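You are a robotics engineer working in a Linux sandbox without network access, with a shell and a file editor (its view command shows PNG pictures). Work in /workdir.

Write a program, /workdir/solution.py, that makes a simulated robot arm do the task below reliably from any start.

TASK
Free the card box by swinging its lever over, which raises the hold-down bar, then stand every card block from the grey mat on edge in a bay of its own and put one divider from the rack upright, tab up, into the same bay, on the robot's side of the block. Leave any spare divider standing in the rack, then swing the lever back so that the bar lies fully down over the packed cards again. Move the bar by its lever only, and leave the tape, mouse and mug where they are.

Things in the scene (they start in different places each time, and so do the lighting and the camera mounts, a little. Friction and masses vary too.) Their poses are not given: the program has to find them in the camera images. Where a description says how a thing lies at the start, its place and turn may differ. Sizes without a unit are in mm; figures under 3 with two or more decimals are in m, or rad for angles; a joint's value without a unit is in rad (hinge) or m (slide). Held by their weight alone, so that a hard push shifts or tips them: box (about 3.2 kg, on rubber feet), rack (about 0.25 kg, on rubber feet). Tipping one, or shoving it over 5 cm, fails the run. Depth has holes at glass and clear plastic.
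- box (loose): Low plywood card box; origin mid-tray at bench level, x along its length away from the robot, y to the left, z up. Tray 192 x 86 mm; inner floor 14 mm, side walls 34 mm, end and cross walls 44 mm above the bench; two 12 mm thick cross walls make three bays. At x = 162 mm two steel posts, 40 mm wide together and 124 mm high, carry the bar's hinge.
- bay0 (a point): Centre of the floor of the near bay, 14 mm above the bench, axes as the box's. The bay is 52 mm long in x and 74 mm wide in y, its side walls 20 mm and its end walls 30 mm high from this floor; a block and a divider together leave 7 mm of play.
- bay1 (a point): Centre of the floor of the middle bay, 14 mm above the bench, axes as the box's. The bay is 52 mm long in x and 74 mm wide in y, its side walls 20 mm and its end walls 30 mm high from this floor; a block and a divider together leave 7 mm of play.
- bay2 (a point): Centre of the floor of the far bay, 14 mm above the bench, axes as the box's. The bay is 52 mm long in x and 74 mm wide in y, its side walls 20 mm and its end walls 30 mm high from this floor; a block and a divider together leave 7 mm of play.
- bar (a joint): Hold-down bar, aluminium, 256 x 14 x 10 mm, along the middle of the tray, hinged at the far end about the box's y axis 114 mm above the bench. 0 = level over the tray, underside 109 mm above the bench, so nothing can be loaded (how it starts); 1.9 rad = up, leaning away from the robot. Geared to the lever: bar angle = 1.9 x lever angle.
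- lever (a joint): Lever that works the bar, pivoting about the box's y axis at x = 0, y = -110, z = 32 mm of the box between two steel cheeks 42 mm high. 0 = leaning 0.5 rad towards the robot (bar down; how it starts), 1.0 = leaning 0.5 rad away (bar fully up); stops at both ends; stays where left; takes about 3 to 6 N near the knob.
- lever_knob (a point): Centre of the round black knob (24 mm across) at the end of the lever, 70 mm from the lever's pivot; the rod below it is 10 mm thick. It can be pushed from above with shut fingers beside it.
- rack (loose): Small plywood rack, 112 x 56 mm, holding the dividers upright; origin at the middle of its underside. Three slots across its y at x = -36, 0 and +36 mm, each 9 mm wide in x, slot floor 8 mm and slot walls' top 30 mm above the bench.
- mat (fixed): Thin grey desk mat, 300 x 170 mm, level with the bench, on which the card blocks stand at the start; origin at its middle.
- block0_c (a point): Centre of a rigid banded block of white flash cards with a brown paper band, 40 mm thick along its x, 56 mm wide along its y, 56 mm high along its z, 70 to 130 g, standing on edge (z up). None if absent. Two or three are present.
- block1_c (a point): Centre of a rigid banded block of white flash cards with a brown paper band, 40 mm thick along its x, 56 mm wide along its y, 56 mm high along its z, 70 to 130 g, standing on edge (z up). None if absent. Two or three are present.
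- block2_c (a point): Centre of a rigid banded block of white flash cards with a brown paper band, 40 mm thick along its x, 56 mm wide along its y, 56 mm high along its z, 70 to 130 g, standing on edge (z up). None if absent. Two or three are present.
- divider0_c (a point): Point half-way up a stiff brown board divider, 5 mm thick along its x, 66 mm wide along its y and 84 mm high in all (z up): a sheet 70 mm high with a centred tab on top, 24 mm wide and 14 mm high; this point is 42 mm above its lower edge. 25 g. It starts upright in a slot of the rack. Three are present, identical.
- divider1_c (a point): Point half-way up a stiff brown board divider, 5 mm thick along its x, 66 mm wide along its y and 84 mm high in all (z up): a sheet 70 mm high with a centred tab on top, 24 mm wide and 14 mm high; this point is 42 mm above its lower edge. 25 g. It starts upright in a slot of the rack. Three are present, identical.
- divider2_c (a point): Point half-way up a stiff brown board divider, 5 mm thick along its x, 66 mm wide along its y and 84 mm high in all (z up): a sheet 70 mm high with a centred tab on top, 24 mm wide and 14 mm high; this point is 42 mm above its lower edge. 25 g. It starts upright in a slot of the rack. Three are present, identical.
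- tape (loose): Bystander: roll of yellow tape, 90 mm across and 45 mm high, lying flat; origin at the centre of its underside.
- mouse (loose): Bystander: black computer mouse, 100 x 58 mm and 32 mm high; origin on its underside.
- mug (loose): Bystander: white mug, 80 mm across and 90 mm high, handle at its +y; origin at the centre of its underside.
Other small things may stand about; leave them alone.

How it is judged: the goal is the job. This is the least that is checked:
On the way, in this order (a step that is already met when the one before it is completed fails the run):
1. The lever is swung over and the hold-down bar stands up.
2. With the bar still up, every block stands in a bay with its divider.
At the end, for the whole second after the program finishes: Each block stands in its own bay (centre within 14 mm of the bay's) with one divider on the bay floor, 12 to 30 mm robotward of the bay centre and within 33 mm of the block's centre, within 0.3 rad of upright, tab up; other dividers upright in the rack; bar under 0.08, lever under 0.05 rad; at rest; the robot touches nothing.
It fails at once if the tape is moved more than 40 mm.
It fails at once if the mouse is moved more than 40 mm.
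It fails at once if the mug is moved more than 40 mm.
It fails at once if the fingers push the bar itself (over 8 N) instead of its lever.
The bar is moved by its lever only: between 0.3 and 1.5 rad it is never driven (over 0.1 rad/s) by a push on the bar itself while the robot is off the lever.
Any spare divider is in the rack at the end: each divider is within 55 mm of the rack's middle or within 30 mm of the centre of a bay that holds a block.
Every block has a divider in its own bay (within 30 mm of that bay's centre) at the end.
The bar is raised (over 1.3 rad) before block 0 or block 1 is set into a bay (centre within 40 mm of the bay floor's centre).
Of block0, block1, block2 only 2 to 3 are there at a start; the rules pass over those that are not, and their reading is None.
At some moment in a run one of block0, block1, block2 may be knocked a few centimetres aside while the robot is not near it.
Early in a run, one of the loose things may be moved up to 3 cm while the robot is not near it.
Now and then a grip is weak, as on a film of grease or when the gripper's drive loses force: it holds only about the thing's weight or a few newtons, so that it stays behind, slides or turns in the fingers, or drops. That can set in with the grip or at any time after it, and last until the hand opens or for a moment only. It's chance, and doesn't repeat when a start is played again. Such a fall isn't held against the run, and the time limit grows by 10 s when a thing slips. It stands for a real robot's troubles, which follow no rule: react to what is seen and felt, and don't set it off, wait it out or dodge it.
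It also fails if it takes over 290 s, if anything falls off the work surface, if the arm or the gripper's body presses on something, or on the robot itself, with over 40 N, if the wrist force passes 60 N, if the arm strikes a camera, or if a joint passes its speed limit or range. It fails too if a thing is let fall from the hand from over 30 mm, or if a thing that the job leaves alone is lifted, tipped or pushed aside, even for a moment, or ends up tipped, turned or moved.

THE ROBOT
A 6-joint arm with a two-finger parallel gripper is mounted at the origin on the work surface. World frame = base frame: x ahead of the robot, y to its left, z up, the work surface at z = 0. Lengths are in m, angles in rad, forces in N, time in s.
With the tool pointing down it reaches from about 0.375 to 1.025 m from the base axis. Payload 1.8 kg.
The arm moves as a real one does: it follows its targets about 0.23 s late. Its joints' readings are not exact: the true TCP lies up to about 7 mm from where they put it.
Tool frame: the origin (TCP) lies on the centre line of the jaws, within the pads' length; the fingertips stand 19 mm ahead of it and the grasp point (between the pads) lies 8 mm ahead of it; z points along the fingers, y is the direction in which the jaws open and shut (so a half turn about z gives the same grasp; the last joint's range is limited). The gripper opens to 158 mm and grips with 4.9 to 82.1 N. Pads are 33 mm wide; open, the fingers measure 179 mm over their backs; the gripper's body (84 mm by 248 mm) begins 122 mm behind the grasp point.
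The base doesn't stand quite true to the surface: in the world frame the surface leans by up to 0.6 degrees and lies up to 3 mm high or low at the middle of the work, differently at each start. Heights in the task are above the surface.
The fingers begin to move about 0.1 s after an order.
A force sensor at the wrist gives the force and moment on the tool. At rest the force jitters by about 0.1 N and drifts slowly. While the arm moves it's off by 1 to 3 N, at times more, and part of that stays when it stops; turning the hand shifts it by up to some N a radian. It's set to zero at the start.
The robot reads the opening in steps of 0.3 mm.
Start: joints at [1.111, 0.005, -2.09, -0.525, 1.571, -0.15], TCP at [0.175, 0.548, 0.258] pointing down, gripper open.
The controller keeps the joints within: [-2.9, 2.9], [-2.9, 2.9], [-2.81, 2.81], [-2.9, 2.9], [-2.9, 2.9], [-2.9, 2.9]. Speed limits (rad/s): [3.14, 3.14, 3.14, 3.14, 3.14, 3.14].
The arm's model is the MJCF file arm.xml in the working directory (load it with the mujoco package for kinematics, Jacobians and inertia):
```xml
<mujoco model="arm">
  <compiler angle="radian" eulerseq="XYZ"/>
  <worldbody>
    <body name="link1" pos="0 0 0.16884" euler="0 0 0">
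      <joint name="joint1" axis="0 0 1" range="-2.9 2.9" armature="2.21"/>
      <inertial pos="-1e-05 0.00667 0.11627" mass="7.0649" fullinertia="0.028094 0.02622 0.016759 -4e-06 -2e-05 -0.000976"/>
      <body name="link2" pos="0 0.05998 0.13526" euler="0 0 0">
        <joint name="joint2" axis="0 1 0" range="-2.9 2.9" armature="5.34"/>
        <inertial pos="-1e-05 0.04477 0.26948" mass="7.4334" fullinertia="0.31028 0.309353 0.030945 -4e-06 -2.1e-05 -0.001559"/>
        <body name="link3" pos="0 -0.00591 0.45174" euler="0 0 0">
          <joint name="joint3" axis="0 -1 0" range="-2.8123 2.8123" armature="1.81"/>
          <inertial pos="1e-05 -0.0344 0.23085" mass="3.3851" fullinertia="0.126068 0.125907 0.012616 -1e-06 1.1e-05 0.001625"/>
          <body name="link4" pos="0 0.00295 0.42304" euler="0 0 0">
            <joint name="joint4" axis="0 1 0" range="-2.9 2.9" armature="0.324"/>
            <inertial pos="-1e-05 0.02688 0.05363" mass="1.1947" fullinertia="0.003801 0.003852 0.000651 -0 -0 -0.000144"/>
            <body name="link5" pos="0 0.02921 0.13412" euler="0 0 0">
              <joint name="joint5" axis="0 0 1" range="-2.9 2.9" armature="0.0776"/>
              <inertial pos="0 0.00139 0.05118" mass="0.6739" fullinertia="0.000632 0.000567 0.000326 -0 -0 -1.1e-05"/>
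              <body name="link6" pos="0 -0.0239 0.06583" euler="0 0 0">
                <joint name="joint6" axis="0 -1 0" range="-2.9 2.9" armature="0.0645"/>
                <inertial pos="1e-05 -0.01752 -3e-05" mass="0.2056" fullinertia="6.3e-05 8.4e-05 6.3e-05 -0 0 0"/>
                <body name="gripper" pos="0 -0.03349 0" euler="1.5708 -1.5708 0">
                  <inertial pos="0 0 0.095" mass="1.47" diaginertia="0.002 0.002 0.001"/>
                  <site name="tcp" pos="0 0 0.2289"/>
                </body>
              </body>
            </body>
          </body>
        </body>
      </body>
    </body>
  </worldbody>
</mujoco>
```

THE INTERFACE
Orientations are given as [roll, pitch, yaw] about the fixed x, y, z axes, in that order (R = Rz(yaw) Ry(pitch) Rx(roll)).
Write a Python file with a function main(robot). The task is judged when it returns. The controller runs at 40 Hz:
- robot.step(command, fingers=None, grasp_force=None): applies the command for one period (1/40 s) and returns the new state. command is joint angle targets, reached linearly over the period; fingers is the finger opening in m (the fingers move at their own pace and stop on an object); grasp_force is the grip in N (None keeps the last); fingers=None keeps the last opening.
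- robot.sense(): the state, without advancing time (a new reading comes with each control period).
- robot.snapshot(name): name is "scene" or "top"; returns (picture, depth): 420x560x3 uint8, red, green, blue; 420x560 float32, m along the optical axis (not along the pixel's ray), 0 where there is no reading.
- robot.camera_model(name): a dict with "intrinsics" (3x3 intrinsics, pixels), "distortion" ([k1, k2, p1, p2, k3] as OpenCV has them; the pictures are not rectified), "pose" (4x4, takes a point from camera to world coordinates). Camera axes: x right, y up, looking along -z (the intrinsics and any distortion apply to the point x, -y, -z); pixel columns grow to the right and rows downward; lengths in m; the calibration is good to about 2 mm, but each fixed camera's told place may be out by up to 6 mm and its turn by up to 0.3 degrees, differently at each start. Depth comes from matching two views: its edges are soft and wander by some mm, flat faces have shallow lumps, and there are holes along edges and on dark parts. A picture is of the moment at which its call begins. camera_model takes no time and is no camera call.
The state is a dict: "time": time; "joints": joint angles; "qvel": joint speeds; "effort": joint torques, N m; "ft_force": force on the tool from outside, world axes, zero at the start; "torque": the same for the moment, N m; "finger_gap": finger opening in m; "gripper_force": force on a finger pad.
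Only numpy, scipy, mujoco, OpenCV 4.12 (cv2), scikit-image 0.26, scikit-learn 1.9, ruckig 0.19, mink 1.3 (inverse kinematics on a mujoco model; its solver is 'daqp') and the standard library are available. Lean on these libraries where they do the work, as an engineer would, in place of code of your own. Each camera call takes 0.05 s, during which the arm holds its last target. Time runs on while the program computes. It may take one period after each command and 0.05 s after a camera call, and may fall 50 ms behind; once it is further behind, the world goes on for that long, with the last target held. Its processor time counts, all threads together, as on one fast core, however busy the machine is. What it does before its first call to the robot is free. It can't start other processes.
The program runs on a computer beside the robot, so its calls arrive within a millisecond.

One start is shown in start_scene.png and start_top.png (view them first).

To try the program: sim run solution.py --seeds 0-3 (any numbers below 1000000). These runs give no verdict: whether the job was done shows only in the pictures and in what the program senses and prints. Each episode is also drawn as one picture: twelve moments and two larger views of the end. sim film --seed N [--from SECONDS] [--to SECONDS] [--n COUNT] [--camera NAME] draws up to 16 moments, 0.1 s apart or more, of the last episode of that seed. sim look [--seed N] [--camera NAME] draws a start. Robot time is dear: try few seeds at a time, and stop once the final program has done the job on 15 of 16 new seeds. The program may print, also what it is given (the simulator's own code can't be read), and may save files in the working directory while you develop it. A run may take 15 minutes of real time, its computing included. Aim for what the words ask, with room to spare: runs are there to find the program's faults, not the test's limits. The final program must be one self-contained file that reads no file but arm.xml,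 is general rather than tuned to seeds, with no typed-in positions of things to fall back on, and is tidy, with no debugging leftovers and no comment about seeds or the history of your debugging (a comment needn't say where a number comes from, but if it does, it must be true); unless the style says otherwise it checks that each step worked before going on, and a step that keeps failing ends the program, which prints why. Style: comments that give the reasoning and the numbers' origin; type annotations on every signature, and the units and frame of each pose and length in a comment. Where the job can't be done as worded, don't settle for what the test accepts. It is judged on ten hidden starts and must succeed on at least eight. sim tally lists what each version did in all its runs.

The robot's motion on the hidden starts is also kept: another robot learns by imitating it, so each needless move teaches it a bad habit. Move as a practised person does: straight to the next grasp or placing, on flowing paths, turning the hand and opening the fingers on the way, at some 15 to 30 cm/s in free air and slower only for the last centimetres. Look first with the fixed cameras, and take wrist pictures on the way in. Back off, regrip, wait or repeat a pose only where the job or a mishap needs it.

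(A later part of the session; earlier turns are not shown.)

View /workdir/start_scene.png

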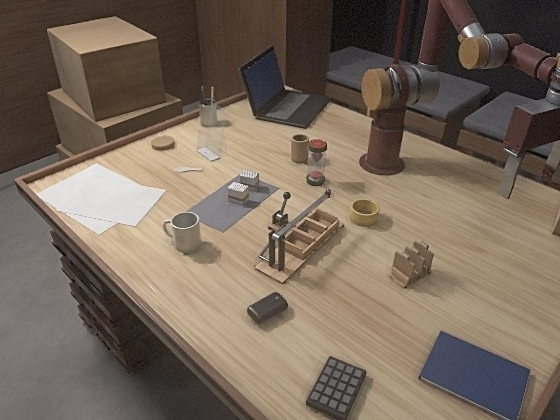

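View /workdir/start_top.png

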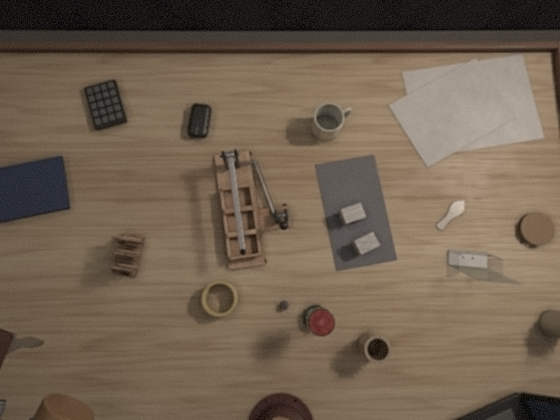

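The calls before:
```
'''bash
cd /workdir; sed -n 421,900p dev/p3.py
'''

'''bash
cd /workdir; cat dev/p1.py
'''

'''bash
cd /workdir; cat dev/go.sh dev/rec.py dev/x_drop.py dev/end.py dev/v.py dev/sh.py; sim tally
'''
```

```text
                shift[0] -= np.sign(x) * 3 * MM
            elif rim > 40 * MM:
                shift[0] += 1.5 * MM if height < 40 * MM else -2 * MM
            else:
                shift[0] = (-1) ** attempt * (1 + attempt // 2) * 2.5 * MM
            arm.add(line((0, 0, rim - height + 8 * MM), 2 * NEAR_SPEED))
            arm.settle(2 * MM)
        raise Failure("the load will not go down into its place")

    # ---- the steps

    def swing(self, end: float) -> None:
        """Straddle the knob and push it along its arc to the stop at this lever angle (rad).

        The jaws lie along the box, which keeps the long housing out of the bar's sweep.
        """
        arm, first, opening, standoff = self.arm, self.lever, 46 * MM, 9 * MM
        sign = 1 if end else -1

        def place(lever: float, back: float = 0.0) -> Array:
            # While the knob climbs, a pad that rubbed on it would jam it, so the pad climbs faster
            # than the ball's skin. It ends 7 mm below the centre; from 11 mm on it would meet the rod.
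            bite = np.interp(abs(lever - end), (0.5, 1), (7 * MM, 16 * MM))
            tcp = knob_centre(lever) + (sign * (opening / 2 - KNOB_RADIUS - back), 0, FINGERTIP - bite)
            return np.r_[apply(self.box.pose, tcp), yaw_of(self.box.pose) + np.pi / 2, 0]

        def update(views: list[View]) -> None:
            self.follow(self.box, views)
            self.check_box(views)

        if not self.approach(lambda: place(first, standoff), opening, update, 30 * MM):
            raise Mishap("the fingers met something beside the knob")
        sweep = max(abs(end - first) - 0.07, 0.01)
        angles = first + sign * sweep * progress(sweep * LEVER_LENGTH, 0.06)
        arm.add(line(place(first) - place(first, standoff), NEAR_SPEED))
        arm.add(np.array([place(angle) for angle in angles]) - place(first), 7)
        arm.add(line(place(end + sign * 0.12) - place(angles[-1]), 0.02), arm.left() - 6)  # feel for the stop
        jammed, stopped = arm.feeler(22), arm.feeler(9)  # N; the lever itself takes up to 6
        if not (arm.run(until=26, stop=jammed) and arm.settle(0.5 * MM, stop=stopped)):
            arm.halt()
        short = sign * (place(end) - arm.place())[:3] @ self.box.pose[:3, 0]
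        print('lever short',short*1e3,arm.wrenches[-1][:3])
        arm.add(line(place(end, standoff) - arm.plan[-1], NEAR_SPEED))  # so that the pad cannot drag it back up
        self.lever = self.measure_lever(self.look())
        if short > 3 * MM or abs(self.lever - end) > 0.12:
            self.lever = float(np.clip(self.lever, 0.03, 0.97))
            raise Mishap("the lever has not reached its stop")
        self.lever, self.box.shape = end, BOX_OPEN if end else BOX_SHUT

    def block_grasp(self, block: Thing) -> tuple[Grasp, int]:
        """The best way to take a standing block that leaves the fingers room, and its rank (0 is best)."""
        relief = self.relief(3 * MM, without=block)
        choices = [Grasp(block, crosswise, bite, spare * MM) for bite in (BLOCK_BITE, BLOCK_BITE / 2)
                   for crosswise in (False, True) for spare in (24, 16, 10)]
        for rank, grasp in enumerate(choices):
            if relief.room(apply(tool_pose(grasp.place()), outline(finger_shape(grasp.opening)))) > 0:
                return grasp, rank
        raise Failure("a block stands where the fingers cannot get around it")

    def free_spot(self, near: Array) -> Array:
        """The pose (bench) of the nearest of the blocks' first places on the mat that is now clear."""
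        relief = self.relief(30 * MM)
        spots = [spot for spot in self.spots if relief.room(spot[None, :3, 3]) > -10 * MM]
        if not spots:
            raise Failure("there is no clear spot to stand a block on")
        return min(spots, key=lambda spot: np.linalg.norm(spot[:2, 3] - near[:2]))

    def load_block(self, bay: int) -> None:
        """Carry a block into the bay and stand it by the far wall.

        A block that can only be taken crosswise is first moved to a clear spot on the mat.
        """
        # One that is astray in the box goes first, then the least cramped, then the nearest to the robot.
        ranked = [self.block_grasp(block) for block in self.blocks]
        grasp = min(ranked, key=lambda pair: (-pair[0].block.pose[2, 3], max(pair[1], 1), pair[0].block.pose[0, 3]))[0]
        block = grasp.block

        def update(views: list[View]) -> None:
            nonlocal grasp
            self.follow_block(block, views)
            grasp = self.block_grasp(block)[0]
            self.arm.opening = grasp.opening

        def aim() -> tuple[Array, Array]:
            return tuple(self.box.pose @ planar(BAY_X[bay] + x, 0, BAY_FLOOR) for x in (BLOCK_SEAT / 2, BLOCK_SEAT))

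        def meanwhile(views: list[View]) -> None:
            self.follow(self.box, views)
            self.follow(self.rack, views)

        if not self.approach(lambda: grasp.place(), grasp.opening, update, BLOCK_BITE + 8 * MM):
            raise Mishap("the fingers met something on the way down to the block")
        taken_at = grasp.place()
        scene = self.grip(grasp.width, 25)[1:]
        screens = [(finger_shape(grasp.opening), self.arm.tool()), (self.box.shape, self.box.pose)]
        block.measure(scene, screens, block.seek(scene, 25 * MM)[0])
        if abs((grasp.place() - taken_at)[:3] @ tool_pose(taken_at)[:3, 0]) > 6 * MM:
            raise Mishap("the block was moved just before it was gripped")
        self.blocks.remove(block)
        yaw = taken_at[3] - np.pi / 2 * grasp.crosswise
        self.take(BLOCK, grasp.width, planar(*block.pose[:3, 3], yaw), grasp.width + 20 * MM)
        if grasp.crosswise:
            seat = planar(*self.free_spot(taken_at)[:3, 3], np.pi * round(yaw / np.pi))
            self.deliver(lambda: (seat, seat), 0.0, 20 * MM)
            self.blocks.append(Thing(BLOCK, seat, BLOCK_BAND, 0.18))
            return
        pose = self.deliver(aim, BAY_WALL_TOP - BAY_FLOOR, SIDE_WALL_TOP - BAY_FLOOR, update=meanwhile)
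        self.packed[bay] = planar(*apply(np.linalg.inv(self.box.pose), pose[:3, 3])[:2], BAY_FLOOR)

    def load_divider(self, bay: int) -> None:
        """Carry a divider from the rack into the gap on the robot's side of the bay's block."""
        if not self.leans:
            raise Failure("no divider is left in the rack")
        arm, slot, earlier = self.arm, max(self.leans), self.views

        def tab(which: int) -> float:
            return apply(leaning(which, self.leans[which]), (0, 0, DIVIDER_HEIGHT))[0]

        def grasp(x: float) -> Array:
            tcp = apply(self.rack.pose, (x, 0, SLOT_FLOOR + DIVIDER_HEIGHT - DIVIDER_BITE + FINGERTIP))
            return np.r_[tcp, yaw_of(self.rack.pose) + np.pi / 2, 0]

        def straddle() -> Array:
            # Over the tab, but aside if the neighbour leans into the near finger's way.
            squeeze = 36 * MM - (tab(slot) - tab(slot - 1)) if slot - 1 in self.leans else 0
            return grasp(tab(slot) + np.clip(squeeze / 2, 0, 7 * MM))

        def update(views: list[View]) -> None:
            if len(self.leans) == len(SLOT_X) and not any(self.leans.values()):
                self.follow(self.rack, views)
            self.measure_leans([*earlier, *views])

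        def aim() -> tuple[Array, Array]:
            # It passes the block's top edge well clear, and the lower end wall hugging the block.
            face = self.packed[bay][0, 3] - (BLOCK_THICKNESS + DIVIDER_THICKNESS) / 2
            return tuple(self.box.pose @ planar(face - gap, 0, BAY_FLOOR) for gap in (5 * MM, 1.5 * MM))

        if not self.approach(straddle, 26 * MM, update, DIVIDER_BITE + 8 * MM):
            raise Mishap("the fingers met something on the way down to the divider")
        if np.linalg.norm(grasp(SLOT_X[slot]) - arm.plan[-1]) > 2 * MM:  # stand it up before the pads force it to
            arm.add(line(grasp(SLOT_X[slot]) - arm.plan[-1], NEAR_SPEED))
            arm.settle(1.5 * MM)
        views = self.grip(DIVIDER_THICKNESS, 15)
        self.rack.refit()
        self.check_box(views)
        self.check_gap(bay, views)
        del self.leans[slot]
        self.take(DIVIDER, DIVIDER_THICKNESS, self.rack.pose @ leaning(slot, 0), 28 * MM)
        pose = self.deliver(aim, BLOCK_HEIGHT, SIDE_WALL_TOP - BAY_FLOOR, gently=SLOT_WALL_TOP - SLOT_FLOOR + 4 * MM)
        self.divided[bay] = planar(*apply(np.linalg.inv(self.box.pose), pose[:3, 3])[:2], BAY_FLOOR)

    def check_gap(self, bay: int, views: Sequence[View]) -> None:
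        """Make sure that the bay's block still leaves a gap for its divider; if not, it is to be set again."""
        block = Thing(BLOCK, self.box.pose @ self.packed[bay], PACKED_BAND, 0.08)
        others = [screen for screen in self.contents() if not np.allclose(screen[1], block.pose)]
        block.measure(views, [(self.box.shape, self.box.pose), *others])
        seen = np.linalg.inv(self.box.pose) @ block.pose
        print('block in bay',(seen-self.packed[bay])[:2,3]*1e3,yaw_of(seen))
        if abs(seen[0, 3] - self.packed[bay][0, 3]) > 3 * MM:  # for less, where the hand left it is the better guess
            self.packed[bay] = seen
        if self.packed[bay][0, 3] < BAY_X[bay] + 2 * MM:
            del self.packed[bay]
            self.blocks.append(block)
            raise Mishap(f"the block in bay {bay} leaves no room for a divider")

    # ---- after a mishap

    def back_off(self) -> None:
        """Open the fingers and rise clear of whatever they were at."""
        arm = self.arm
        arm.brake()
        if arm.opening == 0:
            arm.opening = max(arm.state["finger_gap"] + 22 * MM, 28 * MM)
            for _ in range(10):
                arm.tick()
        self.set_off(arm.plan[-1] * (1, 1, 1, 1, 0))
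        arm.run()
        if self.lever in (0, 1):
            self.follow(self.box, self.look())

    def stand_aside(self, spot: Array) -> list[View]:
        """Move the arm out of both cameras' way to a spot (bench, m), and take quiet pictures."""
        arm = self.arm
        # The wrist and forearm hang over the bench on the hand's right, and more so near the base.
        bearing = np.arctan2(spot[1], spot[0])
        bearing += -0.55 if bearing > 0.15 else 0.75 if bearing < -0.4 else -0.6
        goal = np.array([0.55 * np.cos(bearing), 0.55 * np.sin(bearing), 0.17, arm.plan[-1, 3], 0])
        self.set_off(goal)
        arm.settle(5 * MM)
        depths = [arm.snapshot(self.cameras["top"]).depth for _ in range(2)]
        views = self.look()
        views[0].depth = np.median([*depths, views[0].depth], axis=0)
        return views

    def find_put_away(self, shape: Shape, spot: Array, views: Sequence[View]) -> bool:
        """Look for a lost thing near a spot (bench, m) where it stands properly, and enter it in the books."""
        if shape is BLOCK:
            pose = self.find_standing(views, spot, self.blocks)
            if pose is not None:
                self.blocks.append(Thing(BLOCK, pose, BLOCK_BAND, 0.18))
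                return True
            for bay in set(range(len(BAY_X))) - self.packed.keys():
                block = Thing(BLOCK, self.box.pose @ planar(BAY_X[bay], 0, BAY_FLOOR), PACKED_BAND, 0.08)
                block.pose, score = block.seek(views, 6 * MM)
                top = apply(block.pose, [[(x, y, BLOCK_HEIGHT) for x in (-0.009, 0.009) for y in (-0.017, 0.017)]])
                print('in bay?',bay,score,(views[0].heights(top) - top[..., 2])*1e3)
                if score > 0.5 and (abs(views[0].heights(top) - top[..., 2]) < 6 * MM).all():
                    block.measure(views, [(self.box.shape, self.box.pose), *self.contents()])
                    self.packed[bay] = np.linalg.inv(self.box.pose) @ block.pose
                    return True
            return False
        for slot in set(range(len(SLOT_X))) - self.leans.keys():
            pose = self.rack.pose @ leaning(slot, 0)
            if self.divider_in(pose, views):
                self.leans[slot] = 0.0
                return True
        for bay in self.packed.keys() - self.divided.keys():
            pose = planar(BAY_X[bay] - 21 * MM, 0, BAY_FLOOR)
            if self.divider_in(self.box.pose @ pose, views):
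                self.divided[bay] = pose
                return True
        return False

    def retrieve(self) -> None:
        """Find what was dropped and, unless it stands properly, stand it up on the mat or in the rack."""
        shape, spot = self.lost[-1]
        if self.find_put_away(shape, spot, self.views):
            self.lost.pop()
            return
        views = self.stand_aside(spot)
        if self.find_put_away(shape, spot, views):
            self.lost.pop()
            return
        pose = find_fallen(views, shape, self.relief(9 * MM), spot)
        if pose is None:
            raise Mishap("what was dropped is not to be seen")
        self.lost[-1] = shape, pose[:3, 3]
        self.stand_up(shape, pose)

    def arm_room(self, place: Array, relief: Relief, opening: float) -> float:
        """Least height (m) of the housing and the wrist above the relief at a place; negative if out of reach."""
        joints, kinematics = self.arm.targets, self.calibration.kinematics
        for share in np.linspace(0, 1, 12)[1:]:
            joints = self.calibration.joints(tool_pose(self.arm.plan[-1] + share * (place - self.arm.plan[-1])), joints, self.arm.errors)
            if abs(joints).max() > 2.75 or abs(np.sin(joints[4])) < 0.25:  # at a limit, or with the wrist in line
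                return -1.0
        kinematics.forward(joints)
        wrist = kinematics.data.xpos[4:7, None] + 0.06 * np.array([(0, 0, -1), (1, 0, -0.7), (-1, 0, -0.7), (0, 1, -0.7), (0, -1, -0.7)])
        return float(relief.room(np.vstack([apply(tool_pose(place), outline(HAND_BODY)), *wrist])))

    def stand_up(self, shape: Shape, pose: Array) -> None:
        """Take a fallen thing at a pose (bench) by its sides with the hand tilted, and tilt the other way to stand it."""
        arm, near, wide = self.arm, self.relief(0), self.relief(15 * MM)
        if shape is BLOCK:
            # Its square faces give it four ways up, and either side may face the robot.
            middle = planar(0, 0, BLOCK_HEIGHT / 2)
            poses = [pose @ middle @ rigid((k * np.pi / 2, 0, 0)) @ np.linalg.inv(middle) for k in range(4)]
            width, anchor, spot = BLOCK_WIDTH, BLOCK_HEIGHT / 2 + 4 * MM, self.free_spot(pose[:3, 3])
            seats = [planar(*spot[:2, 3], 0, yaw) for yaw in (-np.pi / 2, 0, np.pi / 2, np.pi)]
        else:
            poses, width, anchor = [pose], DIVIDER_WIDTH, 50 * MM
            slot = max(set(range(len(SLOT_X))) - self.leans.keys())
            seats = [self.rack.pose @ leaning(slot, 0) @ planar(0, 0, 0, yaw) for yaw in (0, np.pi)]
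        opening = width + 18 * MM
        fingers, options = outline(finger_shape(opening)), []
        for lying, side, share in itertools.product(poses, (0, np.pi), (0.5, 0.35)):
            lying = lying @ planar(0, 0, 0, side)
            yaw = np.arctan2(-lying[0, 1], lying[1, 1])
            pitch = np.arctan2(lying[:3, 2] @ (np.cos(yaw), np.sin(yaw), 0), lying[2, 2])
            if abs(lying[2, 1]) > 0.6 or abs(pitch) > 2.0:
                continue
            place = np.r_[apply(lying, (0, 0, anchor)), yaw, share * pitch]
            place[:3] -= tool_pose(place)[:3, 2] * 8 * MM
            lift = max(-near.room(apply(tool_pose(place), fingers)), 0)  # the pads' corners go down to what it lies on
            place[2] += lift
            grip = np.linalg.inv(tool_pose(place)) @ lying
            room = self.arm_room(place, wide, opening)
            for seat in seats if room > 0 else ():
                end = place_of(seat @ np.linalg.inv(grip))
                cost = 0.01 * (abs(end[3] - yaw) + abs(yaw - arm.plan[-1, 3]) + abs(pitch)) + 0.03 * np.linalg.norm(end[:2] - place[:2])
                options.append((min(room, self.arm_room(end, wide, opening), 40 * MM), cost + 3 * max(lift - 19 * MM, 0) + 0.1 * abs(lying[2, 1]), place, lying, seat))
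        options = [option for option in options if option[0] > 8 * MM]
        if not options:
            raise Failure("what was dropped lies where the hand cannot take it")
        room, cost, place, lying, seat = max(options, key=lambda option: option[0] - option[1])
        print('stand up',room,cost,place,place_of(seat@np.linalg.inv(lying)@tool_pose(place)))
        self.fallen = [(shape, pose)]
        arm.opening = opening
        self.approach(lambda: place + (0, 0, 1 * MM, 0, 0), opening, lambda views: None, 40 * MM)
        self.fallen = []
        arm.settle(0.5 * MM)
        self.grip(width, 40)
        self.lost.pop()
        self.take(shape, width, lying, opening)
        rim = 0.0 if shape is BLOCK else SLOT_WALL_TOP - SLOT_FLOOR
        self.deliver(lambda: (seat, seat), rim, max(rim, 20 * MM))
        if shape is BLOCK:
            self.blocks.append(Thing(BLOCK, seat, BLOCK_BAND, 0.18))
        else:
            self.leans[slot] = 0.0

    # ---- the whole

    def next_step(self) -> tuple[str, Callable[[], None]] | None:
        """What is to be done next, with a name for it; None when the job is finished."""
        waiting = self.packed.keys() - self.divided.keys()
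        if self.lost:
            return "picking up what was dropped", self.retrieve
        if not self.blocks and not waiting:
            return ("shutting the box", lambda: self.swing(0.0)) if self.lever > 0 else None
        if self.lever < 1:
            return "opening the box", lambda: self.swing(1.0)
        if self.blocks:  # all blocks go in first: that saves turning the hand, and no divider is in their way
            bay = min(set(range(len(BAY_X))) - self.packed.keys())
            return f"putting a block into bay {bay}", lambda: self.load_block(bay)
        return f"putting a divider into bay {max(waiting)}", lambda: self.load_divider(max(waiting))

    def run(self) -> None:
        """Work through the steps, trying each again after a mishap, and end with the hand clear."""
        failures: Counter[str] = Counter()
        while step := self.next_step():
            name, action = step
            try:
                action()
            except Mishap as mishap:
                print(f"While {name}: {mishap}.")
                failures[name] += 1
                self.back_off()
                if failures[name] >= TRIES:
                    raise Failure(f"{name} failed {TRIES} times") from mishap
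        self.arm.add(line((0, 0, 50 * MM), FREE_SPEED), self.arm.left())
        self.arm.settle(1 * MM)


def main(robot: Any) -> None:
    """Entry point."""
    kinematics = Kinematics()
    try:
        job=Job(robot, kinematics); job.run()
        print("Done: the box is packed and shut.",job.calibration.errors[12:26]*1e3)
    except Failure as failure:
        print(f"Stopped: {failure}.")
```

```text
"""Pack the card box: lever over, blocks and dividers into the bays, lever back.

Frames. Lengths are in m, angles in rad, forces in N; a "pose" is a 4x4 matrix that takes points
from a thing's own frame to the bench frame.
  world: the robot's base frame, as the joint readings and camera_model tell it.
  bench: z = 0 on the work surface and z along its normal, x and y as the top camera sees them.
         It lies within about a centimetre of the world frame. All planning is done in it.

The told camera poses and joint readings are together out by 10 mm or more, while a divider has
about 3 mm to spare on each side. So the program keeps estimating those errors from the outline of
its own hand in both cameras. Depth only says roughly where things are; the exact poses come from
fitting the things' edges to the colour pictures.
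"""
from __future__ import annotations

import functools
import itertools
from collections import Counter
from dataclasses import dataclass
from typing import Any, Callable, Iterable, Sequence

import cv2
import mujoco
import numpy as np
import ruckig

Array = np.ndarray
MM = 1e-3
CAMERAS = ("top", "scene")
cv2.setNumThreads(1)  # all threads count against the clock, so more of them gain nothing


class Failure(Exception):
    """A step that cannot be completed; the text says why."""


# ---------------------------------------------------------------------------------- geometry

def rigid(turn: Sequence[float] = (0, 0, 0), shift: Sequence[float] = (0, 0, 0)) -> Array:
    """4x4 transform from a rotation vector (rad) and a shift (m)."""
    matrix = np.eye(4)
    matrix[:3, :3] = cv2.Rodrigues(np.array(turn, float))[0]
    matrix[:3, 3] = shift
    return matrix


def planar(x: float, y: float, z: float, yaw: float = 0.0) -> Array:
    """Pose of an upright thing at (x, y, z) (m), turned by yaw (rad) about z."""
    return rigid((0, 0, yaw), (x, y, z))


def apply(pose: Array, points: Any) -> Array:
    """Points (m) carried from the pose's own frame into its parent frame."""
    return np.asarray(points, float) @ pose[:3, :3].T + pose[:3, 3]


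def yaw_of(pose: Array) -> float:
    """Heading (rad) of the pose's x axis in its parent frame."""
    return float(np.arctan2(pose[1, 0], pose[0, 0]))


def half_turn(angle: float) -> float:
    """The angle (rad) folded into [-pi/2, pi/2), for things that look alike after half a turn."""
    return (angle + np.pi / 2) % np.pi - np.pi / 2


def cuboid(x0: float, x1: float, y0: float, y1: float, z0: float, z1: float) -> Array:
    """Lower and upper corner (2x3, m) of a cuboid whose faces are given in mm."""
    return np.array([[x0, y0, z0], [x1, y1, z1]]) * MM


class Shape:
    """A thing as a union of cuboids in its own frame (m), with its outer edges cut into pieces."""

    SAMPLES = 5  # points along each piece, averaged to beat the picture noise

    def __init__(self, parts: Iterable[Array], piece: float = 25 * MM) -> None:
        self.parts = np.array(list(parts))
        self.corners = np.array([list(itertools.product(*part.T)) for part in self.parts])
        points, normals = [], []
        for part, along, (i, j) in itertools.product(self.parts, range(3), np.ndindex(2, 2)):
            a, b = (along + 1) % 3, (along + 2) % 3
            start, end = part[0, along] + 2 * MM, part[1, along] - 2 * MM  # corners are blurred
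            if end - start < 8 * MM:
                continue
            count = int(np.ceil((end - start) / piece))
            line = np.zeros((count * self.SAMPLES, 3))
            line[:, along] = np.linspace(start, end, len(line))
            line[:, a], line[:, b] = part[i, a], part[j, b]
            points.extend(line.reshape(count, self.SAMPLES, 3))
            normals.extend([(np.eye(3)[a] * (2 * i - 1), np.eye(3)[b] * (2 * j - 1))] * count)
        points, normals = np.array(points), np.array(normals)
        # An edge that another part covers or continues is no edge of the whole.
        outer = np.ones(len(points), bool)
        for signs in ((1, -1), (-1, 1), (1, 1)):
            probe = (points + 0.2 * MM * (np.array(signs) @ normals)[:, None])[:, :, None]
            inside = ((probe > self.parts[:, 0]) & (probe < self.parts[:, 1])).all(3)
            outer &= inside.sum((1, 2)) < 2
        self.points, self.normals = points[outer], normals[outer]

    def moved(self, change: Array) -> Shape:
        """The same shape in another frame, whose axes are a permutation of its own."""
        return Shape(np.sort(apply(change, self.parts), axis=1), piece=18 * MM)

    def blocks_sight(self, points: Array, eye: Array) -> Array:
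        """Which of the points (n x 3) the shape hides from the eye; both in its own frame (m)."""
        ray = (eye - points)[:, None]
        low = (self.parts[:, 0] + 0.1 * MM - points[:, None]) / ray
        high = (self.parts[:, 1] - 0.1 * MM - points[:, None]) / ray
        enter, leave = np.minimum(low, high).max(2), np.maximum(low, high).min(2)
        return (np.maximum(enter, 0) < leave).any(1)


Screen = tuple[Shape, Array]  # a shape and its pose (bench), as something that may hide others

# Sizes are the task's, unless a comment says that they were measured in the pictures.
BAY_X = (-64 * MM, 0.0, 64 * MM)  # bay centres along the box
BAY_FLOOR, SIDE_WALL_TOP, BAY_WALL_TOP = 14 * MM, 34 * MM, 44 * MM  # above the bench
SLOT_X = (-36 * MM, 0.0, 36 * MM)  # slot centres along the rack
SLOT_FLOOR, SLOT_WALL_TOP = 8 * MM, 30 * MM  # above the bench
BLOCK_HEIGHT, BLOCK_WIDTH, BLOCK_THICKNESS = 56 * MM, 56 * MM, 40 * MM
DIVIDER_HEIGHT, DIVIDER_WIDTH, DIVIDER_THICKNESS = 84 * MM, 66 * MM, 5 * MM
LEVER_PIVOT = np.array([0, -110, 32]) * MM  # box frame
LEVER_LENGTH, KNOB_RADIUS, LEVER_LEAN = 70 * MM, 12 * MM, 0.5
BAR_HINGE = np.array([162, 0, 114]) * MM  # box frame
BAR_LENGTH, BAR_UP = 256 * MM, 1.9
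FINGERTIP = 19 * MM  # ahead of the TCP

# The base plate and the posts' cross-section were measured in the pictures.
BOX_PARTS = [cuboid(-119, 200, -49, 49, 0, 7), cuboid(-96, 96, -43, 43, 7, 14),
             cuboid(-96, 96, -43, -37, 14, 34), cuboid(-96, 96, 37, 43, 14, 34),
             *(cuboid(x0, x1, -37, 37, 14, 44) for x0, x1 in ((-96, -90), (-38, -26), (26, 38), (90, 96))),
             cuboid(151, 173, -20, -13, 7, 124), cuboid(151, 173, 13, 20, 7, 124)]
BOX_OPEN = Shape(BOX_PARTS)
BOX_SHUT = Shape(BOX_PARTS + [cuboid(-80, 150, -7, 7, 109, 119)])  # the bar's plain stretch
# Blocks and dividers have their origin in the middle of their underside.
BLOCK = Shape([cuboid(-20, 20, -28, 28, 0, 56)], piece=20 * MM)
# From the side the paper band (located in the pictures) would pass for the block's own edges, so
# this variant includes it, standing a little proud.
BANDED_BLOCK = Shape([*BLOCK.parts, cuboid(-20.3, 20.3, -28.3, 28.3, 17, 29)], piece=20 * MM)
DIVIDER = Shape([cuboid(-2.5, 2.5, -33, 33, 0, 70), cuboid(-2.5, 2.5, -12, 12, 70, 84)], piece=18 * MM)
# The gripper's housing in the tool frame: sized in the pictures, and placed along z by touching
# the bench with the fingertips.
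HOUSING = Shape([cuboid(-25, 25, -123.5, 123.5, -229, -132.5)], piece=35 * MM)
# The thickness of the rack's slot walls is an estimate from the pictures.
RACK_BODY = Shape([cuboid(-56, 56, -28, 28, 2, 8),
                   *(cuboid(side - 2.5, side + 2.5, -28, 28, 8, 30) + (x, 0, 0) for x in SLOT_X for side in (-7, 7))],
                  piece=18 * MM)
FULL_RACK = Shape([*RACK_BODY.parts, *(part + (x, 0, SLOT_FLOOR) for x in SLOT_X for part in DIVIDER.parts)],
                  piece=18 * MM)


# ----------------------------------------------------------------------------------- cameras

class Camera:
    """A fixed camera: its lens, its told pose (world) and its estimated pose (bench)."""

    def __init__(self, name: str, model: dict[str, Array]) -> None:
        self.name = name
        self.matrix, self.distortion = model["intrinsics"], model["distortion"]
        self.told = model["pose"] @ np.diag([1.0, -1, -1, 1])  # in OpenCV's camera axes
        self.pose = self.told
        self.depth_scale = 1.0
        # The rays vary smoothly, so every 20th is solved for and the rest are interpolated.
        grid = np.stack(np.meshgrid(np.arange(0, 561, 20.0), np.arange(0, 421, 20.0)), -1)
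        coarse = cv2.undistortPoints(grid.reshape(-1, 1, 2), self.matrix, self.distortion).reshape(grid.shape)
        pixels = np.stack(np.meshgrid(np.arange(560), np.arange(420)), -1)
        self.rays = np.dstack([sample(coarse.astype(np.float32), pixels / 20), np.ones((420, 560), np.float32)])

    def project(self, points: Array, pose: Array | None = None) -> tuple[Array, Array]:
        """Pixels and depths (m) of bench points, seen from the estimated or from a given pose."""
        pose = self.pose if pose is None else pose
        local = (points - pose[:3, 3]) @ pose[:3, :3]
        x, y = local[..., 0] / local[..., 2], local[..., 1] / local[..., 2]
        k1, k2, p1, p2, k3 = self.distortion
        r2 = x * x + y * y
        radial = 1 + r2 * (k1 + r2 * (k2 + r2 * k3))
        u = x * radial + 2 * p1 * x * y + p2 * (r2 + 2 * x * x)
        v = y * radial + 2 * p2 * x * y + p1 * (r2 + 2 * y * y)
        return np.stack([u, v], -1) * np.diag(self.matrix)[:2] + self.matrix[:2, 2], local[..., 2]


def sample(image: Array, pixels: Array, mode: int = cv2.INTER_LINEAR) -> Array:
    """Image values at an n x m x 2 array of pixels; zero outside the image."""
    return cv2.remap(image, pixels.astype(np.float32), None, mode)


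class View:
    """One picture with its depth, and the joint readings of the same moment."""

    def __init__(self, camera: Camera, picture: Array, depth: Array, joints: Array) -> None:
        self.camera, self.joints = camera, joints
        self.picture = picture.astype(np.float32)
        self.depth = cv2.medianBlur(depth, 3)  # closes pinholes and calms the noise

    def behind(self, points: Array) -> Array:
        """How far (m) the surface seen lies behind each bench point (n x m x 3); NaN at holes."""
        pixels, depth = self.camera.project(points)
        seen = sample(self.depth, pixels, cv2.INTER_NEAREST) * self.camera.depth_scale
        return np.where(seen > 0, seen - depth, np.nan)

    def heights(self, points: Array) -> Array:
        """Height (m, bench) of the surface seen in line with each bench point; NaN at holes."""
        pixels, depth = self.camera.project(points)
        seen = sample(self.depth, pixels, cv2.INTER_NEAREST) * self.camera.depth_scale
        eye = self.camera.pose[2, 3]
        return np.where(seen > 0, eye + (points[..., 2] - eye) * seen / depth, np.nan)

    def brownness(self, points: Array) -> float:
        """Median (red - blue) / (red + blue) at the bench points (n x 3): near 0 for white and grey."""
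        colour = sample(self.picture, self.camera.project(points[None])[0])[0]
        return float(np.median((colour[:, 0] - colour[:, 2]) / (colour[:, 0] + colour[:, 2] + 1)))

    def cloud(self, stride: int = 1) -> Array:
        """The depth picture as bench points (n x 3, m)."""
        depth = self.depth[::stride, ::stride]
        local = self.camera.rays[::stride, ::stride][depth > 0] * depth[depth > 0, None]
        return apply(self.camera.pose, local * self.camera.depth_scale)


# ------------------------------------------------------------------- rough search in the depth

def search(views: Sequence[View], shape: Shape, centre: Array, reach: Sequence[float], yaws: Array,
           band: tuple[float, float], count: int = 1) -> list[tuple[Array, float]]:
    """Best poses of an upright shape within reach (x, y; m) of a centre (bench), with scores up to 1.

    What is seen within the band of heights (m, bench) must match the shape's silhouette, and
    just around it the camera must see lower. Anything higher is in the way and says nothing.
    """
    cell = 3 * MM
    tall = shape.corners[(shape.parts[:, 1, 2] + centre[2] > band[0]) & (shape.parts[:, 0, 2] + centre[2] < band[1])]
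    rise = np.clip(tall[..., 2:] + centre[2], *band) - band[0]
    radius = int((np.linalg.norm(tall[..., :2], axis=2).max() + rise.max()) / cell) + 6
    xs, ys = (centre[k] + cell * np.arange(-n - radius, n + radius + 1)
              for k, n in enumerate(np.ceil(np.array(reach) / cell).astype(int)))
    plane = np.stack([*np.meshgrid(xs, ys), np.full((len(ys), len(xs)), band[0])], -1)
    scores, seen = np.zeros((2, len(yaws), len(ys) - 2 * radius, len(xs) - 2 * radius), np.float32)
    for view in views:
        height = np.nan_to_num(view.heights(plane), nan=np.inf)
        clear = (height < band[1]).astype(np.float32)
        evidence = clear * np.clip((height - band[0]) / (8 * MM), -1, 1).astype(np.float32)
        sight = centre - view.camera.pose[:3, 3]
        for k, yaw in enumerate(yaws):
            outlines = apply(planar(0, 0, 0, yaw), tall)[..., :2] - rise * sight[:2] / sight[2]
            inside = np.zeros((2 * radius + 1,) * 2, np.uint8)
            for outline in np.round((outlines / cell + radius) * 16).astype(np.int32):
                cv2.fillConvexPoly(inside, cv2.convexHull(outline), 1, shift=4)
            around = cv2.dilate(inside, np.ones((7, 7), np.uint8)) - inside
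            template = (inside / inside.sum() - around / around.sum()).astype(np.float32) / 2
            scores[k] += cv2.matchTemplate(evidence, template, cv2.TM_CCORR)
            seen[k] += cv2.matchTemplate(clear, abs(template), cv2.TM_CCORR) if len(views) > 1 else 1
    scores /= np.maximum(seen, 1)  # one clear view is as good as two
    found = []
    for _ in range(count):
        k, row, column = np.unravel_index(scores.argmax(), scores.shape)
        found.append((planar(xs[column + radius], ys[row + radius], centre[2], yaws[k]), float(scores[k, row, column])))
        scores[:, max(row - 11, 0):row + 12, max(column - 11, 0):column + 12] = -1
    return found


# ---------------------------------------------------------- exact fit to the picture's edges

class Edges:
    """A shape's visible edge pieces in one view, with the picture's contrast across each."""

    OFFSETS = np.arange(-9, 9.01, 0.25)  # px, across the edge
    NOISE = 0.35  # px, about the scatter of matched pieces around a good fit

    def __init__(self, view: View, shape: Shape, pose: Array, screens: Sequence[Screen] = ()) -> None:
        """The pose is the shape's rough one (bench); screens are other things that may hide it."""
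        self.view, camera = view, view.camera
        points = apply(pose, shape.points)
        visible = ~(view.behind(points) < -22 * MM).any(1)
        for screen, place in [(shape, pose), *screens]:
            inverse = np.linalg.inv(place)
            hidden = screen.blocks_sight(apply(inverse, points[:, ::2]).reshape(-1, 3), apply(inverse, camera.pose[:3, 3]))
            visible &= ~hidden.reshape(len(points), -1).any(1)
        pixels = camera.project(points)[0]
        along = pixels[:, -1] - pixels[:, 0]
        length = np.linalg.norm(along, axis=1)
        visible &= (length > 2) & ((pixels > 9) & (pixels < (550, 410))).all((1, 2))
        self.points = shape.points[visible].mean(1)  # own frame
        self.pixels = pixels[visible].mean(1)
        self.across = along[visible, ::-1] * (1, -1) / length[visible, None]
        self.contrast = np.zeros((len(self.points), len(self.OFFSETS)))
        if visible.any():
            steps = np.r_[self.OFFSETS[:4] - 1, self.OFFSETS, self.OFFSETS[-4:] + 1]
            scan = pixels[visible][:, :, None] + steps[:, None] * self.across[:, None, None]
            colour = sample(view.picture, scan.reshape(len(scan), -1, 2)).reshape(*scan.shape[:3], 3).mean(1)
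            self.contrast = np.linalg.norm(colour[:, 7:-1] - colour[:, 1:-7], axis=2)  # over 1.5 px
        self.found = np.zeros(len(self.points))
        self.weight = np.zeros(len(self.points))

    def offsets(self, pose: Array, camera_pose: Array | None = None) -> Array:
        """Where (px, across each piece) the edges would lie with the shape at this pose."""
        pixels = self.view.camera.project(apply(pose, self.points), camera_pose)[0]
        return ((pixels - self.pixels) * self.across).sum(1)

    def support(self, offsets: Array) -> Array:
        """Total contrast for each row of offsets, saturated so that no few bright edges decide."""
        index = np.clip(np.rint((offsets - self.OFFSETS[0]) * 4).astype(int), 0, len(self.OFFSETS) - 1)
        return (self.contrast / (self.contrast + 25))[np.arange(len(self.points)), index].sum(-1)

    def match(self, offsets: Array) -> None:
        """Pair each piece with the contrast peak within 1.25 px of the given offset, if there is one."""
        inner = self.contrast[:, 1:-1]
        before, after = self.contrast[:, :-2], self.contrast[:, 2:]
        distance = self.OFFSETS[1:-1] - offsets[:, None]
        peaks = inner * (inner > before) * (inner >= after) * (abs(distance) < 1.25)
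        best = np.arange(len(peaks)), (peaks * np.exp(-distance ** 2 / 2)).argmax(1)
        bend = np.minimum(before[best] - 2 * inner[best] + after[best], -1e-6)
        self.found = self.OFFSETS[1:-1][best[1]] + np.clip((before[best] - after[best]) / bend / 8, -0.2, 0.2)
        self.weight = peaks[best] / (peaks[best] + 20) / self.NOISE

    def misfit(self, pose: Array, camera_pose: Array | None = None) -> Array:
        """Distance of each piece from its matched edge, in standard deviations."""
        return (self.offsets(pose, camera_pose) - self.found) * self.weight


def slopes(function: Callable[[Array], Array], size: int) -> tuple[Array, Array]:
    """Value and Jacobian of a function at zero, by forward differences."""
    value = function(np.zeros(size))
    return value, np.column_stack([(function(step) - value) / 1e-5 for step in np.eye(size) * 1e-5])


def robust_step(misfit: Array, jacobian: Array, prior: Array) -> tuple[Array, Array]:
    """Least-squares step with Cauchy weights under a prior information matrix, and its information."""
    weight = np.ones(len(misfit))
    for _ in range(5):
        information = prior + (jacobian.T * weight) @ jacobian
        step = -np.linalg.solve(information, jacobian.T @ (weight * misfit))
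        weight = 1 / (1 + (misfit + jacobian @ step) ** 2 / 2)
    return step, information


def nudged(pose: Array, axes: Sequence[int], step: Array) -> Array:
    """The pose moved in its own frame; axes 0 to 2 are shifts (m), 3 to 5 turns (rad)."""
    twist = np.zeros(6)
    twist[list(axes)] = step
    return pose @ rigid(twist[3:], twist[:3])


def fit(edge_sets: Sequence[Edges], pose: Array, spans: dict[int, float], steps: int = 11) -> Array:
    """The pose (bench) that lays the edges on the pictures', within the span (m or rad) of each axis.

    A grid search comes first, since thin walls offer several parallel edges to settle on.
    """
    axes, reach = list(spans), np.array(list(spans.values()))
    grid = np.stack(np.meshgrid(*[np.linspace(-1, 1, steps)] * len(axes)), -1).reshape(-1, len(axes))
    linear = [slopes(lambda step: edges.offsets(nudged(pose, axes, step)), len(axes)) for edges in edge_sets]
    support = sum(edges.support(value + (grid * reach) @ jacobian.T) for edges, (value, jacobian) in zip(edge_sets, linear))
    step = grid[np.argmax(support - 0.3 * (grid ** 2).sum(1))] * reach
    for _ in range(3):
        misfits, jacobians = [], []
        for edges, (value, jacobian) in zip(edge_sets, linear):
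            edges.match(value + jacobian @ step)
            misfits.append((value + jacobian @ step - edges.found) * edges.weight)
            jacobians.append(jacobian * edges.weight[:, None])
        step = step + robust_step(np.concatenate(misfits), np.vstack(jacobians), np.diag(reach ** -2.0))[0]
    return nudged(pose, axes, step)


# ------------------------------------------------------------------------------- calibration

class Kinematics:
    """The arm's nominal kinematics in the world frame."""

    def __init__(self) -> None:
        self.model = mujoco.MjModel.from_xml_path("arm.xml")
        self.data = mujoco.MjData(self.model)

    def forward(self, joints: Array) -> Array:
        """Tool pose (world) at the joint angles."""
        self.data.qpos[:] = joints
        mujoco.mj_kinematics(self.model, self.data)
        pose = np.eye(4)
        pose[:3, :3], pose[:3, 3] = self.data.site_xmat[0].reshape(3, 3), self.data.site_xpos[0]
        return pose

    def inverse(self, pose: Array, joints: Array) -> Array:
        """Joint angles for a tool pose (world), by Newton steps from nearby angles."""
        jacobian = np.zeros((6, 6))
        for _ in range(3):
            now = self.forward(joints)
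            mujoco.mj_comPos(self.model, self.data)
            mujoco.mj_jacSite(self.model, self.data, jacobian[:3], jacobian[3:], 0)
            turn = 0.5 * np.cross(now[:3, :3].T, pose[:3, :3].T).sum(0)
            joints = joints + np.linalg.solve(jacobian, np.r_[pose[:3, 3] - now[:3, 3], turn])
        return joints


class Calibration:
    """Kalman estimate of the errors in the camera poses, the joint readings and the bench's lie."""

    TOP, SCENE, JOINTS, BENCH, DEPTH, SLACK = (slice(0, 6), slice(6, 12), slice(12, 18), slice(18, 21),
                                               slice(21, 23), slice(23, 26))
    # Standard deviations: about half of the task's limits for a camera's turn and place, for joint
    # offsets that add up to the TCP's error, and for the bench's lean and height; then the depth
    # scale, seen to vary by about 0.5 %, and the hand's shift (m) that all these do not explain.
    SPREAD = np.r_[[0.0025] * 3, [3 * MM] * 3, [0.0025] * 3, [3 * MM] * 3, 0.003, 0.005, 0.006, 0.004, 0.003, 0.003,
                   0.007, 0.007, 7 * MM, 0.005, 0.005, [0.7 * MM] * 3]

    def __init__(self, cameras: dict[str, Camera], kinematics: Kinematics) -> None:
        self.cameras, self.kinematics = cameras, kinematics
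        self.errors = np.zeros(len(self.SPREAD))
        self.covariance = np.diag(self.SPREAD ** 2)

    def frames(self, errors: Array) -> dict[str, Array]:
        """Bench poses of both cameras and of the robot's base, given the errors."""
        top, scene = errors[self.TOP], errors[self.SCENE]
        lean_x, lean_y, height = errors[self.BENCH]
        told = self.cameras["top"].told
        top_pose = rigid((lean_x, lean_y, 0), (0, 0, height)) @ told
        base = top_pose @ np.linalg.inv(told @ rigid(top[:3], top[3:]))
        return {"top": top_pose, "base": base, "scene": base @ self.cameras["scene"].told @ rigid(scene[:3], scene[3:])}

    def tool(self, joints: Array, errors: Array | None = None) -> Array:
        """True tool pose (bench) at the joint readings."""
        errors = self.errors if errors is None else errors
        pose = self.frames(errors)["base"] @ self.kinematics.forward(joints + errors[self.JOINTS])
        pose[:3, 3] += errors[self.SLACK]
        return pose

    def joints(self, tool: Array, near: Array, errors: Array) -> Array:
        """Joint targets, close to the given ones, that bring the tool to a pose (bench)."""
        world = np.linalg.inv(self.frames(errors)["base"]) @ rigid(shift=-errors[self.SLACK]) @ tool
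        return self.kinematics.inverse(world, near + errors[self.JOINTS]) - errors[self.JOINTS]

    def update(self, misfit: Callable[[Array, Array], Array], extra: int = 0) -> None:
        """Take in a measurement: misfit(errors, own unknowns), in standard deviations."""
        size = len(self.errors)
        value, jacobian = slopes(lambda step: misfit(self.errors + step[:size], step[size:]), size + extra)
        prior = np.eye(size + extra)
        prior[:size, :size] = np.linalg.inv(self.covariance)
        step, information = robust_step(value, jacobian, prior)
        self.errors = self.errors + step[:size]
        self.covariance = np.linalg.inv(information)[:size, :size]
        frames = self.frames(self.errors)
        for name, scale in zip(CAMERAS, self.errors[self.DEPTH]):
            self.cameras[name].pose, self.cameras[name].depth_scale = frames[name], 1 + scale

    def see_bench(self, view: View) -> None:
        """The bare bench within the arm's reach must lie at z = 0."""
        points = view.cloud(6)
        points = points[(np.hypot(points[:, 0], points[:, 1]) < 1.0) & (points[:, 0] > 0.15) & (abs(points[:, 2]) < 30 * MM)]
        design = np.c_[points[:, :2], np.ones(len(points))]
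        flat = np.ones(len(points), bool)
        for limit in np.array([10, 6, 5, 5]) * MM:
            plane = np.linalg.lstsq(design[flat], points[flat, 2], rcond=None)[0]
            flat = abs(design @ plane - points[:, 2]) < limit
        # The depth's lumps are wide, so the plane counts as a mere 20 points, each good to 2 mm.
        chosen = design[flat][np.linspace(0, flat.sum() - 1, 20).astype(int)]
        camera = view.camera
        local = apply(np.linalg.inv(camera.pose), np.c_[chosen[:, :2], chosen @ plane]) / camera.depth_scale

        def misfit(errors: Array, _: Array) -> Array:
            scale = 1 + errors[self.DEPTH][CAMERAS.index(camera.name)]
            return apply(self.frames(errors)[camera.name], local * scale)[:, 2] / (2 * MM)
        self.update(misfit)

    def see_thing(self, edge_sets: Sequence[Edges], pose: Array) -> None:
        """Both cameras must agree on where a thing stands on the bench, roughly at this pose."""
        def misfit(errors: Array, step: Array) -> Array:
            frames, moved = self.frames(errors), nudged(pose, (0, 1, 5), step)
            return np.concatenate([edges.misfit(moved, frames[edges.view.camera.name]) for edges in edge_sets])
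        self.update(misfit, extra=3)

    def see_hand(self, view: View, reach: float = 0.0) -> bool:
        """Fit the gripper's housing, searching up to reach (m) around its estimate; False if unseen."""
        tool = self.tool(view.joints)
        edges = Edges(view, HOUSING, tool)
        if len(edges.points) < 10:
            return False
        # One picture only fixes the hand across the line of sight, so the search runs in that plane.
        sideways = np.linspace(-reach, reach, 1 + 2 * round(reach / MM))
        shifts = np.array(list(itertools.product(sideways, sideways))) @ view.camera.pose[:3, :2].T
        offsets = shifts @ slopes(lambda shift: edges.offsets(rigid(shift=shift) @ tool), 3)[1].T
        edges.match(offsets[edges.support(offsets).argmax()])
        if (edges.weight > 0).mean() < 0.6:
            return False
        self.covariance[self.SLACK, self.SLACK] += np.eye(3) * (0.25 * MM) ** 2
        self.update(lambda errors, _: edges.misfit(self.tool(view.joints, errors), self.frames(errors)[view.camera.name]))
        return True
```

```text
#!/bin/bash
# usage: go.sh seed [seed...]   (recorded runs)
cd /workdir; mkdir -p runs
cat dev/p1.py dev/p2.py dev/p3.py > solution.py; cat solution.py $EXTRA dev/rec.py > dev/try.py
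for s in "$@"; do sim run dev/try.py --seeds $s; rm -rf runs/s$s; d=$(ls -d runs/1* 2>/dev/null| tail -1); [ -n "$d" ] && mv $d runs/s$s; done

_main=main
def main(robot):
    import pickle,time,os,builtins
    class R:
        log=[];shots=[];t=0
        def sense(s): return robot.sense()
        def camera_model(s,n): return robot.camera_model(n)
        def snapshot(s,n):
            st=robot.sense(); r=robot.snapshot(n); s.shots.append((n,st,r)); return r
        def step(s,q,fingers=None,grasp_force=None):
            st=robot.step(q,fingers=fingers,grasp_force=grasp_force); s.log.append((q,fingers,st)); s.t=st['time']; return st
    r=R(); lines=[]
    def pr(*a):
        lines.append(f'{r.t:6.2f} '+' '.join(str(round(float(x),3)) if isinstance(x,(float,np.floating)) else str(x) for x in a))
    np.set_printoptions(precision=2,suppress=True,linewidth=200)
    globals()['print']=pr
    fits=[]; _fit=fit
    def fit2(es,pose,spans,steps=11):
        p=_fit(es,pose,spans,steps)
        if steps>3:
            for e in es:
                fits.append(dict(t=r.t,cam=e.view.camera.name,campose=e.view.camera.pose,scale=e.view.camera.depth_scale,pic=id(e.view),points=e.points,across=e.across,w=e.weight,p0=pose,p=p,spans=spans,n=e.nshape,shot=e.view.idx))
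        return p
    globals()['fit']=fit2
    _vi=View.__init__; _ei=Edges.__init__
    def vi(s,*a): _vi(s,*a); s.idx=len(r.shots)-1
    def ei(s,v,sh,*a): _ei(s,v,sh,*a); s.nshape=len(sh.parts)
    View.__init__=vi; Edges.__init__=ei
    try: _main(r)
    finally:
        builtins.print('\n'.join(lines))
        if 1:
            d=f'/workdir/runs/{time.time():.2f}'; os.makedirs(d)
            pickle.dump(dict(fits=fits,log=r.log,lines=lines,cams={n:robot.camera_model(n) for n in CAMERAS}),open(d+'/log.pkl','wb'))
            for k in range(0,len(r.shots),30): pickle.dump(r.shots[k:k+30],open(d+f'/shots{k:03d}.pkl','wb'))
        w=[(s['time'],s['gripper_force']) for q,f,s in r.log if f==0 and abs(s['finger_gap']-.005)<.002 or f==0 and abs(s['finger_gap']-.056)<.0015]
        w=[x for x in w if x[1]<9]
        if len(w)>6: builtins.print('weak force:',' '.join(f'{t:.2f}:{f:.1f}' for t,f in w[::3]))

_m2=main
def main(robot):
    plan=eval(open('/workdir/dev/drop.txt').read())  # {grip number: delay}
    class W:
        n=0;t0=None;last=None;gap=0
        def __getattr__(s,k): return getattr(robot,k)
        def step(s,q,fingers=None,grasp_force=None):
            st=robot.sense()
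            if fingers==0 and s.last!=0: s.n+=1; s.t0=st['time']; s.k=0
            s.last=fingers
            if fingers==0 and s.n in plan and st['time']>s.t0+plan[s.n]:
                if s.k==0: s.gap=st['finger_gap']; print('INJECT')
                s.k+=1
                if s.k<6: fingers=s.gap+.002
            return robot.step(q,fingers=fingers,grasp_force=grasp_force)
    _m2(W())
import sys; from ov import *
# last pictures of the box for each seed
out=[]
for s in sys.argv[1].split(','):
    d,S=loadrun(s); f=[f for f in d['fits'] if f['n'] in(10,11)][-1]
    ts=[float(x) for x in sys.argv[2:]] or [999]
    for t in ts:
      for n in ('scene','top'):
        x=min((x for x in S if x[0]==n),key=lambda x:abs(x[1]['time']-t)); c=Camera(n,d['cams'][n]).project(apply(f['p'],[0,0,.05]))[0].astype(int); r=55 if len(sys.argv)<3 else 95
        im=cv2.resize(cv2.copyMakeBorder(x[2][0],r,r,r,r,0)[c[1]:c[1]+2*r,c[0]:c[0]+2*r,::-1],(480,480),interpolation=cv2.INTER_CUBIC); im=cv2.convertScaleAbs(im,alpha=1.2); cv2.putText(im,f"{s} {x[1]['time']:.2f}",(5,20),0,.6,(0,255,255),2); out.append(im)
grid(out,4)
from ov import loadrun
import sol; from sol import *
np.set_printoptions(precision=2,suppress=True)
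def views_at(d,S,t):
    V=[]
    for n in CAMERAS:
        x=min((x for x in S if x[0]==n),key=lambda x:abs(x[1]['time']-t)); f=min((f for f in d['fits'] if f['cam']==n),key=lambda f:abs(f['t']-t))
        c=Camera(n,d['cams'][n]); c.pose=f['campose']; c.depth_scale=f['scale']; V.append(View(c,*x[2],x[1]['joints']))
    return V
if __name__=='__main__':
  for s,ts,nb in (('5',(27.0,32.8,35.45,36.2),2),('2',(35.2,37.1,47.1),3),('4',(30,36.1,42.2,47),3)):
    d,S=loadrun(s); box=[f for f in d['fits'] if f['n']==10][-1]['p']; rack=[f for f in d['fits'] if f['n']==13][-1]['p']
    for t in ts:
        V=views_at(d,S,t); print('==',s,t)
        for bay in range(nb): print('bay',bay,end=' '); divider_votes(V,box@planar(BAY_X[bay]-.0205,0,BAY_FLOOR),False)
        if (s,t) in(('5',35.45),('2',37.1),('4',47)):
          for k in range(3): print('slot',k,end=' '); divider_votes(V,rack@leaning(k,0),True)
import sys,glob,pickle; from p1 import *; from lib import up
# sh.py seed t0 t1 cam [r]: crops round the TCP
d=pickle.load(open(f'runs/s{sys.argv[1]}/log.pkl','rb')); S=sum((pickle.load(open(f,'rb')) for f in sorted(glob.glob(f'runs/s{sys.argv[1]}/shots*'))),[])
K=Kinematics(); a,b=map(float,sys.argv[2:4]); r=int(sys.argv[5]) if len(sys.argv)>5 else 50; out=[]
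for n,st,(rgb,dep) in S:
    if a<=st['time']<=b and n==sys.argv[4]:
        c=Camera(n,d['cams'][n]).project(K.forward(st['joints'])[:3,3]-[0,0,.03])[0].astype(int)
        im=cv2.resize(cv2.copyMakeBorder(rgb,r,r,r,r,0)[c[1]:c[1]+2*r,c[0]:c[0]+2*r,::-1],(480,480),interpolation=cv2.INTER_CUBIC); cv2.putText(im,f"{st['time']:.2f}",(5,20),0,.7,(0,255,255),2); out.append(im)
out=out[:12]; out+=[0*out[0]]*(-len(out)%4); cv2.imwrite('pics/a.png',np.vstack([np.hstack(out[k:k+4]) for k in range(0,len(out),4)]))
version 1, dev/cap.py: 12 runs, on seeds 0-11; peak wrist force 2 N, highest fall 0 mm, largest shift of a thing to be left alone 0 mm
version 2, dev/cap2.py: 1 runs, on seeds 3; peak wrist force 1 N, highest fall 0 mm, largest shift of a thing to be left alone 0 mm
version 3, dev/cap2.py: 1 runs, on seeds 3; peak wrist force 1 N, highest fall 0 mm, largest shift of a thing to be left alone 0 mm
version 4, dev/try.py: 1 runs, on seeds 3; peak wrist force 27 N, highest fall 0 mm, largest shift of a thing to be left alone 0 mm
version 5, dev/try.py: 1 runs, on seeds 3; peak wrist force 35 N, highest fall 0 mm, largest shift of a thing to be left alone 0 mm
version 6, dev/try.py: 3 runs, on seeds 0-2; peak wrist force 51 N, highest fall 0 mm, largest shift of a thing to be left alone 0 mm
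version 7, dev/try.py: 2 runs, on seeds 0,2; peak wrist force 51 N, highest fall 0 mm, largest shift of a thing to be left alone 0 mm
version 8, dev/try.py: 2 runs, on seeds 4,7; peak wrist force 15 N, highest fall 0 mm, largest shift of a thing to be left alone 0 mm
version 9, dev/try.py: 4 runs, on seeds 0,2-4; peak wrist force 30 N, highest fall 0 mm, largest shift of a thing to be left alone 0 mm
version 10, dev/try.py: 2 runs, on seeds 2,4; peak wrist force 22 N, highest fall 0 mm, largest shift of a thing to be left alone 0 mm
version 11, dev/try.py: 1 runs, on seeds 5; peak wrist force 38 N, highest fall 87 mm, largest shift of a thing to be left alone 0 mm
version 12, dev/try.py: 1 runs, on seeds 5; peak wrist force 20 N, highest fall 87 mm, largest shift of a thing to be left alone 0 mm
The program as it stands hasn't run.
```

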